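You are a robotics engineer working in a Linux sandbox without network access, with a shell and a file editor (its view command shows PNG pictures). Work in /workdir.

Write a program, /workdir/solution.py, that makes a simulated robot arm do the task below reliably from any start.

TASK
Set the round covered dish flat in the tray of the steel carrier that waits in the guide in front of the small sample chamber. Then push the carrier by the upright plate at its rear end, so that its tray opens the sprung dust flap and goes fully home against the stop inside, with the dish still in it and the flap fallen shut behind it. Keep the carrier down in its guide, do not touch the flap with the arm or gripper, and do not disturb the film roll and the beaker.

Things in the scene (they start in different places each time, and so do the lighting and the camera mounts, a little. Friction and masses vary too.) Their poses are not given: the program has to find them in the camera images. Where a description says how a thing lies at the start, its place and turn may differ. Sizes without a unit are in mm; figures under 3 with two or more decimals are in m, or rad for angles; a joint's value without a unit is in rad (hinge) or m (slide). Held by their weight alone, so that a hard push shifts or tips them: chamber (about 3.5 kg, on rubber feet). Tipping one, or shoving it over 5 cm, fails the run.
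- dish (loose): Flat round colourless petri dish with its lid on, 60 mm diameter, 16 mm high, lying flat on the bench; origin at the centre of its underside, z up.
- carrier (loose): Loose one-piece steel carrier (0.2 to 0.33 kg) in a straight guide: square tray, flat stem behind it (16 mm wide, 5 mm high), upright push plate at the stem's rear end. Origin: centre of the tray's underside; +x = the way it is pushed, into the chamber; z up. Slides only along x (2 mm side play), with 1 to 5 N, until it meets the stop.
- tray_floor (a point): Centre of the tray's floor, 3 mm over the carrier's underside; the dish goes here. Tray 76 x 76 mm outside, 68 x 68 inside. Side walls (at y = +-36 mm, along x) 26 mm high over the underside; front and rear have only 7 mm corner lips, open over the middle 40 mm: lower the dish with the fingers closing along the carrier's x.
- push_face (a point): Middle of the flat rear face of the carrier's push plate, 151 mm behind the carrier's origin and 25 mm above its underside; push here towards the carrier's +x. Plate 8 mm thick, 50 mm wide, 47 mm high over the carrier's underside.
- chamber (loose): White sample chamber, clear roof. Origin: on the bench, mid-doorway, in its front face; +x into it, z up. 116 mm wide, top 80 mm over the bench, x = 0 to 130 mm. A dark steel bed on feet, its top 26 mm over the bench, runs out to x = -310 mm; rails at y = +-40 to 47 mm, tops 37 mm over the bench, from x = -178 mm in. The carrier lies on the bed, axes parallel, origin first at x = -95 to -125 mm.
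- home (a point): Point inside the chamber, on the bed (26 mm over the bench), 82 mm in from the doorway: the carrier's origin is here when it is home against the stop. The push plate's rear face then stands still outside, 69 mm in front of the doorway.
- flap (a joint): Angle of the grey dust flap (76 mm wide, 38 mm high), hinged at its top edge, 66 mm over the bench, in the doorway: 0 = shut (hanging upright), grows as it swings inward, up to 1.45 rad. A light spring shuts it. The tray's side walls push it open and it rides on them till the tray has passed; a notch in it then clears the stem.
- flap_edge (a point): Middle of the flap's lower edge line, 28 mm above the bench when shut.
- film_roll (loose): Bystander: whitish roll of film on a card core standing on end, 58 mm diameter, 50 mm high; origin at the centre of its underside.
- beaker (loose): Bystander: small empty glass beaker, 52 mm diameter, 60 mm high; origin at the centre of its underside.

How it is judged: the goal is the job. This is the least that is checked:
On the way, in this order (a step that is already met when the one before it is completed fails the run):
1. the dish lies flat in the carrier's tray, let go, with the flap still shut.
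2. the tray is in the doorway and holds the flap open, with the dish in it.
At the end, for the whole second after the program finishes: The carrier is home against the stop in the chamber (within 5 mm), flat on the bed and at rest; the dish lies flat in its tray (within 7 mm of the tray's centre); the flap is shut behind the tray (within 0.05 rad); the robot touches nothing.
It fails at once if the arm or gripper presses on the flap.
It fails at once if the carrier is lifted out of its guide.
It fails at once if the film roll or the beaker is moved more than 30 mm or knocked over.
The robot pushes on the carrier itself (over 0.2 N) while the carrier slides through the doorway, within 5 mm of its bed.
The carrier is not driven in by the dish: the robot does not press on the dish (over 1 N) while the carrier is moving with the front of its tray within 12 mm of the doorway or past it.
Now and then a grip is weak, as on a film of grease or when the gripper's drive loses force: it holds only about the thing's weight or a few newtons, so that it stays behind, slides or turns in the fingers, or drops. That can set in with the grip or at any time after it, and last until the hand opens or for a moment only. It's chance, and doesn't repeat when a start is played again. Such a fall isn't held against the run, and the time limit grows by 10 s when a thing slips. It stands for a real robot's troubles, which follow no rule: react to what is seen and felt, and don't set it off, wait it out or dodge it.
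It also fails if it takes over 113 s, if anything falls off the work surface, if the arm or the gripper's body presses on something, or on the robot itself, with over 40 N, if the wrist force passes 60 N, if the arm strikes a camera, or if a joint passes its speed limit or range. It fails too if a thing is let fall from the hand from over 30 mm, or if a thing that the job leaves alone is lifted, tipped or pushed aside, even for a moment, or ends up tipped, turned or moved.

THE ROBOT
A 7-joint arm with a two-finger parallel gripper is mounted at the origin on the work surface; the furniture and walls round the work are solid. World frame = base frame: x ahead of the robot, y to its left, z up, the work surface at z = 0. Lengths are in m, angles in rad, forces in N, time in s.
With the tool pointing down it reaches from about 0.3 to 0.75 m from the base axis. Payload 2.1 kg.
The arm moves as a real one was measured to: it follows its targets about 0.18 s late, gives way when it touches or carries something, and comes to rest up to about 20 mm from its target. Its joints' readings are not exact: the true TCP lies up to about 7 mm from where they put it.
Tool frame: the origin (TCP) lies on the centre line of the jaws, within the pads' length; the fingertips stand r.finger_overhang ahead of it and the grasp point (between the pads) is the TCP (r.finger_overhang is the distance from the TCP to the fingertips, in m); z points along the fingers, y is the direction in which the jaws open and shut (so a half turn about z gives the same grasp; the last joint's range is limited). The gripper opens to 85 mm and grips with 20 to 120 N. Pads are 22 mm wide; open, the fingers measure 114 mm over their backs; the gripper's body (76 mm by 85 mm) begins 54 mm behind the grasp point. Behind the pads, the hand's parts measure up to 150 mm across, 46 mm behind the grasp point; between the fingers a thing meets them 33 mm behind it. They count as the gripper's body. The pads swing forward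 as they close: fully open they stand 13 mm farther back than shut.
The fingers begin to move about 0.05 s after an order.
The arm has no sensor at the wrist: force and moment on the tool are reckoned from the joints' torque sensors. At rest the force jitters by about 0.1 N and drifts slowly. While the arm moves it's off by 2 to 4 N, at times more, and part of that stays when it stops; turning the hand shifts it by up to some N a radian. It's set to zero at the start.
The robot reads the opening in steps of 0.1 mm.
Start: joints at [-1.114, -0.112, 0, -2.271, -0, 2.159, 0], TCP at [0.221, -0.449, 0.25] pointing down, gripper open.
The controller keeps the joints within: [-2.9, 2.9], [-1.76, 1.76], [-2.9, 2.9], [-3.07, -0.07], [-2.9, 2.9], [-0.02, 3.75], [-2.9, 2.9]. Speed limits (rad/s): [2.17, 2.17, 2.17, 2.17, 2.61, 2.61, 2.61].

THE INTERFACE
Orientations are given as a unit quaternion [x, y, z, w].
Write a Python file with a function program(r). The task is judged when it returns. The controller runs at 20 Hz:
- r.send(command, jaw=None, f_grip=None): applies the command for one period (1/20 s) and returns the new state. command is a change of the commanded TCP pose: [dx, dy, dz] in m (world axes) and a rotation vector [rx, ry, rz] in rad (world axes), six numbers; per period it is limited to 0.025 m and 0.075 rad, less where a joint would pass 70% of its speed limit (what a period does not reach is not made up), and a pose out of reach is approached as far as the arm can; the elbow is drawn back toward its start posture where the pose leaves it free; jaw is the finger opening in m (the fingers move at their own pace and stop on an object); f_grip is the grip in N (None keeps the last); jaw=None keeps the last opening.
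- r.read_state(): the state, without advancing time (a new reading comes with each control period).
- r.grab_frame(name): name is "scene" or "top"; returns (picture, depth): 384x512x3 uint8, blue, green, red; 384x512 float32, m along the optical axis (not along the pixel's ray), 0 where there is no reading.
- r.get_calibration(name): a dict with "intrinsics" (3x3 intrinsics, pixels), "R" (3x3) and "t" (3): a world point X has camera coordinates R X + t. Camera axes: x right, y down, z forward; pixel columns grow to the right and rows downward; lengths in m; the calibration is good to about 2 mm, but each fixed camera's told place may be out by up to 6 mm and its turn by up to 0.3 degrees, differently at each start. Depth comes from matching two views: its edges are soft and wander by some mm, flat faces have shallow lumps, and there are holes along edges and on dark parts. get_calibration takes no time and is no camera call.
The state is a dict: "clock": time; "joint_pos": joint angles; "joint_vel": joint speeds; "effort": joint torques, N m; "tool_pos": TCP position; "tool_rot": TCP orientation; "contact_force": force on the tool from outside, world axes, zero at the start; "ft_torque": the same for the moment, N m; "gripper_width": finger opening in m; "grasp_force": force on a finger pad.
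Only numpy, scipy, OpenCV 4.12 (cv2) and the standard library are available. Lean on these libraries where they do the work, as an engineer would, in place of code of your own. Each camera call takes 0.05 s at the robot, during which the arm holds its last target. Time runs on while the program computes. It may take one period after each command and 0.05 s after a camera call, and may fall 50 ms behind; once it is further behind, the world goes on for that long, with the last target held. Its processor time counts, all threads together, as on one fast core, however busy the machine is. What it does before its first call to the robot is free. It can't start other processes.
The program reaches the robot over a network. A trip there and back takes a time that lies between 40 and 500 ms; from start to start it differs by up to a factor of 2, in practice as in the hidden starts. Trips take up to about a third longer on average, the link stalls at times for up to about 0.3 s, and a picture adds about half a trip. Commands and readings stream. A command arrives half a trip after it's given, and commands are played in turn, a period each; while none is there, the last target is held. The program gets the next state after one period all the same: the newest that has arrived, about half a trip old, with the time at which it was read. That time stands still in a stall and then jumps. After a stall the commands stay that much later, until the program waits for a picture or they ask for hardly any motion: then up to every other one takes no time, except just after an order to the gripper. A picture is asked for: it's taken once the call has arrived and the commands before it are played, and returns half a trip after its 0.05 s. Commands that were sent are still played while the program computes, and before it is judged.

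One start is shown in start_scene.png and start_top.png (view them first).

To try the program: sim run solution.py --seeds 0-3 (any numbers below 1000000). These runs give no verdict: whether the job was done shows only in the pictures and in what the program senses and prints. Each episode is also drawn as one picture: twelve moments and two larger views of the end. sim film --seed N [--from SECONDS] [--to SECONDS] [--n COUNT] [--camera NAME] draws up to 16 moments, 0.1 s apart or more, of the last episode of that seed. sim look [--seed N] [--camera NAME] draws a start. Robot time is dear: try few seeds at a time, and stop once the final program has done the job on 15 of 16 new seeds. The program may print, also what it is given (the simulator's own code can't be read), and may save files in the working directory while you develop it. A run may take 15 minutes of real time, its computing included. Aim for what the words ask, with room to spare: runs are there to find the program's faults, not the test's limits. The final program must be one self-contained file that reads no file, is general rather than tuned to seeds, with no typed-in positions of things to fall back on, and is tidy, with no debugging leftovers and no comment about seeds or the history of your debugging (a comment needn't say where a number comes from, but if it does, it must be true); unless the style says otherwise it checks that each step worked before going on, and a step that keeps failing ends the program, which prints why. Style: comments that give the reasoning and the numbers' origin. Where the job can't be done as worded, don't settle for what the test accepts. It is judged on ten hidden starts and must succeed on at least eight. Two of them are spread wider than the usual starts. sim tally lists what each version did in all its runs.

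View /workdir/start_scene.png

View /workdir/start_top.png

```bash
cd /workdir; ls -la; sim --help; sim run --help; sim look --help; sim film --help; nproc; python3 -c "import matplotlib; print('mpl')"
```

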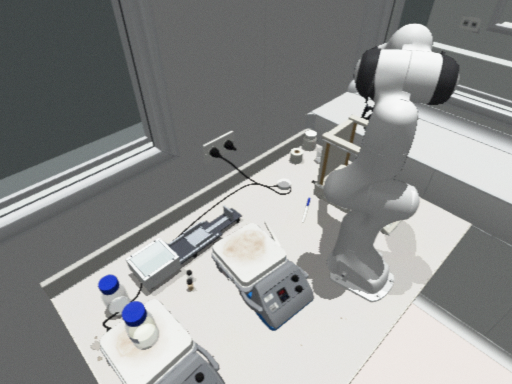

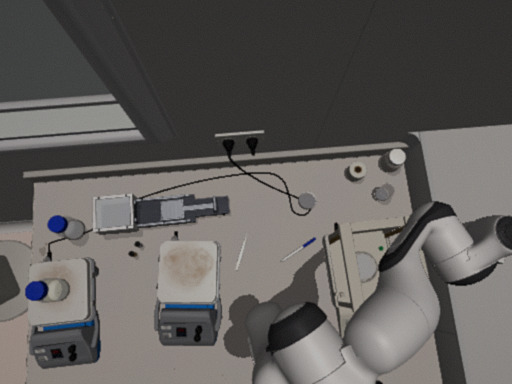

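```text
total 604
drwxr-xr-x  3 agent agent   4096 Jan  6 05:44 .
drwxr-xr-x 23 root  root    4096 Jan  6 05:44 ..
drwxr-xr-x  2 agent agent   4096 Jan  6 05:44 pics
-rw-r--r--  1 agent agent 311134 Jan  1  1970 start_scene.png
-rw-r--r--  1 agent agent 290861 Jan  1  1970 start_top.png
usage: sim [-h] {run,look,film,tally} ...

positional arguments:
  {run,look,film,tally}

options:
  -h, --help            show this help message and exit
usage: sim run [-h] [--seeds SEEDS] [--film] program

positional arguments:
  program

options:
  -h, --help     show this help message and exit
  --seeds SEEDS
  --film
usage: sim look [-h] [--seed SEED] [--camera CAMERA]

options:
  -h, --help       show this help message and exit
  --seed SEED
  --camera CAMERA
usage: sim film [-h] [--seed SEED] [--from START] [--to STOP] [--n N]
                [--camera CAMERA]

options:
  -h, --help       show this help message and exit
  --seed SEED
  --from START
  --to STOP
  --n N
  --camera CAMERA
4
Traceback (most recent call last):
  File "<string>", line 1, in <module>
    import matplotlib; print('mpl')
    ^^^^^^^^^^^^^^^^^
ModuleNotFoundError: No module named 'matplotlib'
```

```bash
cd /workdir; mkdir -p data; cat > cap.py <<'E'
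import numpy as np, pickle, time, os
def program(r):
    out={'state':r.read_state(),'oh':r.finger_overhang}
    for n in ('top','scene'):
        out[n+'_cal']=r.get_calibration(n)
        out[n]=[r.grab_frame(n) for _ in range(4)]
    k=len(os.listdir('data'))
    pickle.dump(out,open('data/c%d.pkl'%k,'wb'))
    print(k,out['state'],r.read_state()['clock'],out['oh'],out['top_cal'],out['scene_cal'])
E
sim run cap.py --seeds 0-5; ls data pics
```

```text
seed 0: ran (5.29 s)
  peaks (forces smoothed over 0.04 s; joint_speed as a share of its limit): {'wrist_N': 0.06, 'joint_speed': 0.0}
  printed:
    3 {'clock': 0.0, 'joint_pos': array([-1.11400124e+00, -1.12532494e-01,  2.47271018e-06, -2.27619980e+00,
            2.18252264e-08,  2.15915756e+00,  2.31311080e-06]), 'joint_vel': array([-0.00157065, -0.00080483, -0.00123675, -0.00054598,  0.00088343,
            0.0024352 ,  0.00034108]), 'effort': array([-2.66679611e-02, -2.63843146e+01, -1.06303596e-01,  2.31199515e+01,
            5.80311211e-01,  2.62528681e+00,  2.06843337e-02]), 'tool_pos': array([ 0.21960133, -0.44682871,  0.24833414]), 'tool_rot': array([ 0.8488424 , -0.52864117, -0.00191411, -0.00119191]), 'contact_force': array([0., 0., 0.]), 'ft_torque': array([-0.00220638, -0.00142717, -0.00331875]), 'grasp_force': 0.0, 'gripper_width': 0.085432} 3.85 0.019 {'intrinsics': array([[400.91325397,   0.        , 252.58260949],
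           [  0.        , 400.91325397, 194.59351479],
           [  0.        ,   0.        ,   1.        ]]), 'R': array([[-0.00435886, -0.99998996,  0.00104004],
           [-0.97787289,  0.00404492, -0.20916082],
           [ 0.20915452, -0.00192873, -0.9778807 ]]), 't': array([0.06048035, 0.45559498, 1.28855277])} {'intrinsics': array([[342.08636035,   0.        , 250.92133736],
           [  0.        , 342.08636035, 192.59741751],
           [  0.        ,   0.        ,   1.        ]]), 'R': array([[-0.71341796, -0.70044883, -0.0201556 ],
           [-0.47060082,  0.50022941, -0.72684621],
           [ 0.519201  , -0.5090599 , -0.68650444]]), 't': array([0.31845924, 0.22907605, 1.19246647])}
seed 1: ran (4.38 s)
  peaks (forces smoothed over 0.04 s; joint_speed as a share of its limit): {'wrist_N': 0.06, 'joint_speed': 0.0}
  printed:
    2 {'clock': 0.0, 'joint_pos': array([-1.11399971e+00, -1.12531089e-01,  3.34471418e-07, -2.27620132e+00,
            4.54946552e-07,  2.15916161e+00, -7.17449110e-07]), 'joint_vel': array([-0.00134189, -0.00022388,  0.00174778,  0.00080731,  0.0010798 ,
            0.00124779,  0.00078925]), 'effort': array([-2.29588868e-02, -2.63567155e+01, -9.30357340e-02,  2.31528051e+01,
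            6.04896082e-01,  2.63588677e+00,  2.02522070e-02]), 'tool_pos': array([ 0.21960129, -0.44682909,  0.2483331 ]), 'tool_rot': array([ 0.84884299, -0.52864024, -0.00191347, -0.00119187]), 'contact_force': array([0., 0., 0.]), 'ft_torque': array([ 0.00327497, -0.00749299,  0.00221688]), 'grasp_force': 0.0, 'gripper_width': 0.085432} 2.9667 0.019 {'intrinsics': array([[400.91325397,   0.        , 252.58260949],
           [  0.        , 400.91325397, 194.59351479],
           [  0.        ,   0.        ,   1.        ]]), 'R': array([[-0.01899244, -0.99981447,  0.00320982],
           [-0.98252538,  0.01806929, -0.18524949],
           [ 0.18515712, -0.00667207, -0.98268628]]), 't': array([0.04942998, 0.42229401, 1.29514963])} {'intrinsics': array([[342.08636035,   0.        , 250.92133736],
           [  0.        , 342.08636035, 192.59741751],
           [  0.        ,   0.        ,   1.        ]]), 'R': array([[-0.68143303, -0.73186477, -0.0047954 ],
           [-0.4985874 ,  0.4690071 , -0.72900133],
           [ 0.53577946, -0.49437466, -0.68449548]]), 't': array([0.35928266, 0.24698689, 1.18692937])}
seed 2: ran (4.18 s)
  peaks (forces smoothed over 0.04 s; joint_speed as a share of its limit): {'wrist_N': 0.06, 'joint_speed': 0.0}
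  printed:
    1 {'clock': 0.0, 'joint_pos': array([-1.11399764e+00, -1.12531037e-01,  1.32058905e-06, -2.27619994e+00,
           -1.21318127e-06,  2.15916284e+00,  3.04363286e-07]), 'joint_vel': array([ 0.00096882,  0.00040027,  0.00099626, -0.00168642,  0.00088669,
            0.00044961,  0.0003057 ]), 'effort': array([-2.71658582e-02, -2.63820483e+01, -1.34284675e-01,  2.31196505e+01,
            5.87872262e-01,  2.62715991e+00, -9.16838647e-03]), 'tool_pos': array([ 0.21960278, -0.44682934,  0.24833381]), 'tool_rot': array([ 0.84884377, -0.52863899, -0.00191278, -0.00119055]), 'contact_force': array([0., 0., 0.]), 'ft_torque': array([ 0.00082479,  0.00430299, -0.00234357]), 'grasp_force': 0.0, 'gripper_width': 0.085432} 2.7833 0.019 {'intrinsics': array([[400.91325397,   0.        , 252.58260949],
           [  0.        , 400.91325397, 194.59351479],
           [  0.        ,   0.        ,   1.        ]]), 'R': array([[-0.02448016, -0.99966944, -0.00785643],
           [-0.9786408 ,  0.02556831, -0.20398149],
           [ 0.20411494,  0.00269513, -0.97894322]]), 't': array([0.05770568, 0.43918135, 1.31736711])} {'intrinsics': array([[342.08636035,   0.        , 250.92133736],
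           [  0.        , 342.08636035, 192.59741751],
           [  0.        ,   0.        ,   1.        ]]), 'R': array([[-6.87775465e-01, -7.25923446e-01,  2.44395959e-04],
           [-4.99097828e-01,  4.72625227e-01, -7.26310370e-01],
           [ 5.27130219e-01, -4.99660430e-01, -6.87366850e-01]]), 't': array([0.32031642, 0.244253  , 1.19706425])}
seed 3: ran (4.2 s)
  peaks (forces smoothed over 0.04 s; joint_speed as a share of its limit): {'wrist_N': 0.06, 'joint_speed': 0.0}
  printed:
    0 {'clock': 0.0, 'joint_pos': array([-1.11399913e+00, -1.12531313e-01, -2.10801468e-07, -2.27620011e+00,
            2.51852429e-06,  2.15916081e+00,  7.87837334e-07]), 'joint_vel': array([ 0.00015227,  0.000709  , -0.00024991, -0.0013222 ,  0.0001288 ,
           -0.00089143,  0.0001017 ]), 'effort': array([ 8.54356463e-04, -2.63702626e+01, -1.19875522e-01,  2.30944456e+01,
            5.87154737e-01,  2.64317909e+00,  2.60122437e-02]), 'tool_pos': array([ 0.21960175, -0.4468292 ,  0.24833369]), 'tool_rot': array([ 0.84884229, -0.52864135, -0.00191273, -0.00119245]), 'contact_force': array([0., 0., 0.]), 'ft_torque': array([-0.00217964, -0.00303009, -0.00463353]), 'grasp_force': 0.0, 'gripper_width': 0.085432} 2.7917 0.019 {'intrinsics': array([[400.91325397,   0.        , 252.58260949],
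           [  0.        , 400.91325397, 194.59351479],
           [  0.        ,   0.        ,   1.        ]]), 'R': array([[-0.01227493, -0.99991094, -0.00523884],
           [-0.98131765,  0.01305237, -0.19195133],
           [ 0.19200262,  0.00278478, -0.98139046]]), 't': array([0.05185798, 0.43755053, 1.31479029])} {'intrinsics': array([[342.08636035,   0.        , 250.92133736],
           [  0.        , 342.08636035, 192.59741751],
           [  0.        ,   0.        ,   1.        ]]), 'R': array([[-0.67178929, -0.74053682,  0.01744597],
           [-0.5164024 ,  0.45131725, -0.72776459],
           [ 0.53106281, -0.4979136 , -0.68560509]]), 't': array([0.33317052, 0.25871636, 1.19885249])}
seed 4: ran (6.47 s)
  peaks (forces smoothed over 0.04 s; joint_speed as a share of its limit): {'wrist_N': 0.06, 'joint_speed': 0.0}
  printed:
    5 {'clock': 0.0, 'joint_pos': array([-1.11399935e+00, -1.12531025e-01,  8.87628356e-07, -2.27619888e+00,
            7.74779643e-07,  2.15916070e+00, -2.53937916e-06]), 'joint_vel': array([-4.58615327e-04, -8.51631897e-04, -6.59367751e-04, -1.77046707e-04,
            7.28768273e-04, -2.52970565e-04,  9.76402509e-05]), 'effort': array([-1.72614651e-02, -2.64043843e+01, -1.29961105e-01,  2.31247118e+01,
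            5.74599593e-01,  2.66349348e+00, -1.58542493e-02]), 'tool_pos': array([ 0.21960207, -0.44682954,  0.24833409]), 'tool_rot': array([ 0.84884366, -0.52863916, -0.00191279, -0.00119157]), 'contact_force': array([0., 0., 0.]), 'ft_torque': array([ 0.00860641, -0.00618148,  0.0092423 ]), 'grasp_force': 0.0, 'gripper_width': 0.085432} 4.9917 0.019 {'intrinsics': array([[400.91325397,   0.        , 252.58260949],
           [  0.        , 400.91325397, 194.59351479],
           [  0.        ,   0.        ,   1.        ]]), 'R': array([[-0.07222933, -0.99736927, -0.00612134],
           [-0.97486587,  0.07189387, -0.2108739 ],
           [ 0.21075924, -0.0092638 , -0.97749411]]), 't': array([0.06963217, 0.454391  , 1.2799557 ])} {'intrinsics': array([[342.08636035,   0.        , 250.92133736],
           [  0.        , 342.08636035, 192.59741751],
           [  0.        ,   0.        ,   1.        ]]), 'R': array([[-0.6903378 , -0.7234618 ,  0.00606141],
           [-0.50220532,  0.47314719, -0.72382425],
           [ 0.52079126, -0.50272731, -0.68995776]]), 't': array([0.33924401, 0.24929977, 1.21382283])}
seed 5: ran (4.8 s)
  peaks (forces smoothed over 0.04 s; joint_speed as a share of its limit): {'wrist_N': 0.06, 'joint_speed': 0.0}
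  printed:
    4 {'clock': 0.0, 'joint_pos': array([-1.11399902e+00, -1.12532650e-01,  4.88952952e-07, -2.27620245e+00,
            1.06604289e-06,  2.15915877e+00, -3.00376322e-06]), 'joint_vel': array([-0.0007736 , -0.00154362,  0.00053449, -0.00057037,  0.00081834,
           -0.00191258, -0.00080933]), 'effort': array([-5.74997668e-03, -2.64110877e+01, -1.04666152e-01,  2.30817419e+01,
            5.69619282e-01,  2.62030574e+00,  3.19470827e-02]), 'tool_pos': array([ 0.21960128, -0.4468279 ,  0.24833312]), 'tool_rot': array([ 0.84884372, -0.52863905, -0.00191436, -0.00119271]), 'contact_force': array([0., 0., 0.]), 'ft_torque': array([-0.00072734,  0.00194686,  0.00312084]), 'grasp_force': 0.0, 'gripper_width': 0.085432} 3.3667 0.019 {'intrinsics': array([[400.91325397,   0.        , 252.58260949],
           [  0.        , 400.91325397, 194.59351479],
           [  0.        ,   0.        ,   1.        ]]), 'R': array([[-0.03651283, -0.99932667, -0.00360898],
           [-0.97571203,  0.03643011, -0.21600668],
           [ 0.21599271, -0.00436569, -0.97638522]]), 't': array([0.0593349 , 0.44469827, 1.3121162 ])} {'intrinsics': array([[342.08636035,   0.        , 250.92133736],
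           [  0.        , 342.08636035, 192.59741751],
           [  0.        ,   0.        ,   1.        ]]), 'R': array([[-0.68549226, -0.7280279 , -0.00870261],
           [-0.48095399,  0.46176281, -0.7452908 ],
           [ 0.54661104, -0.50670552, -0.66668275]]), 't': array([0.35965056, 0.26343839, 1.19000257])}
6 run
data:
c0.pkl
c1.pkl
c2.pkl
c3.pkl
c4.pkl
c5.pkl

pics:
```

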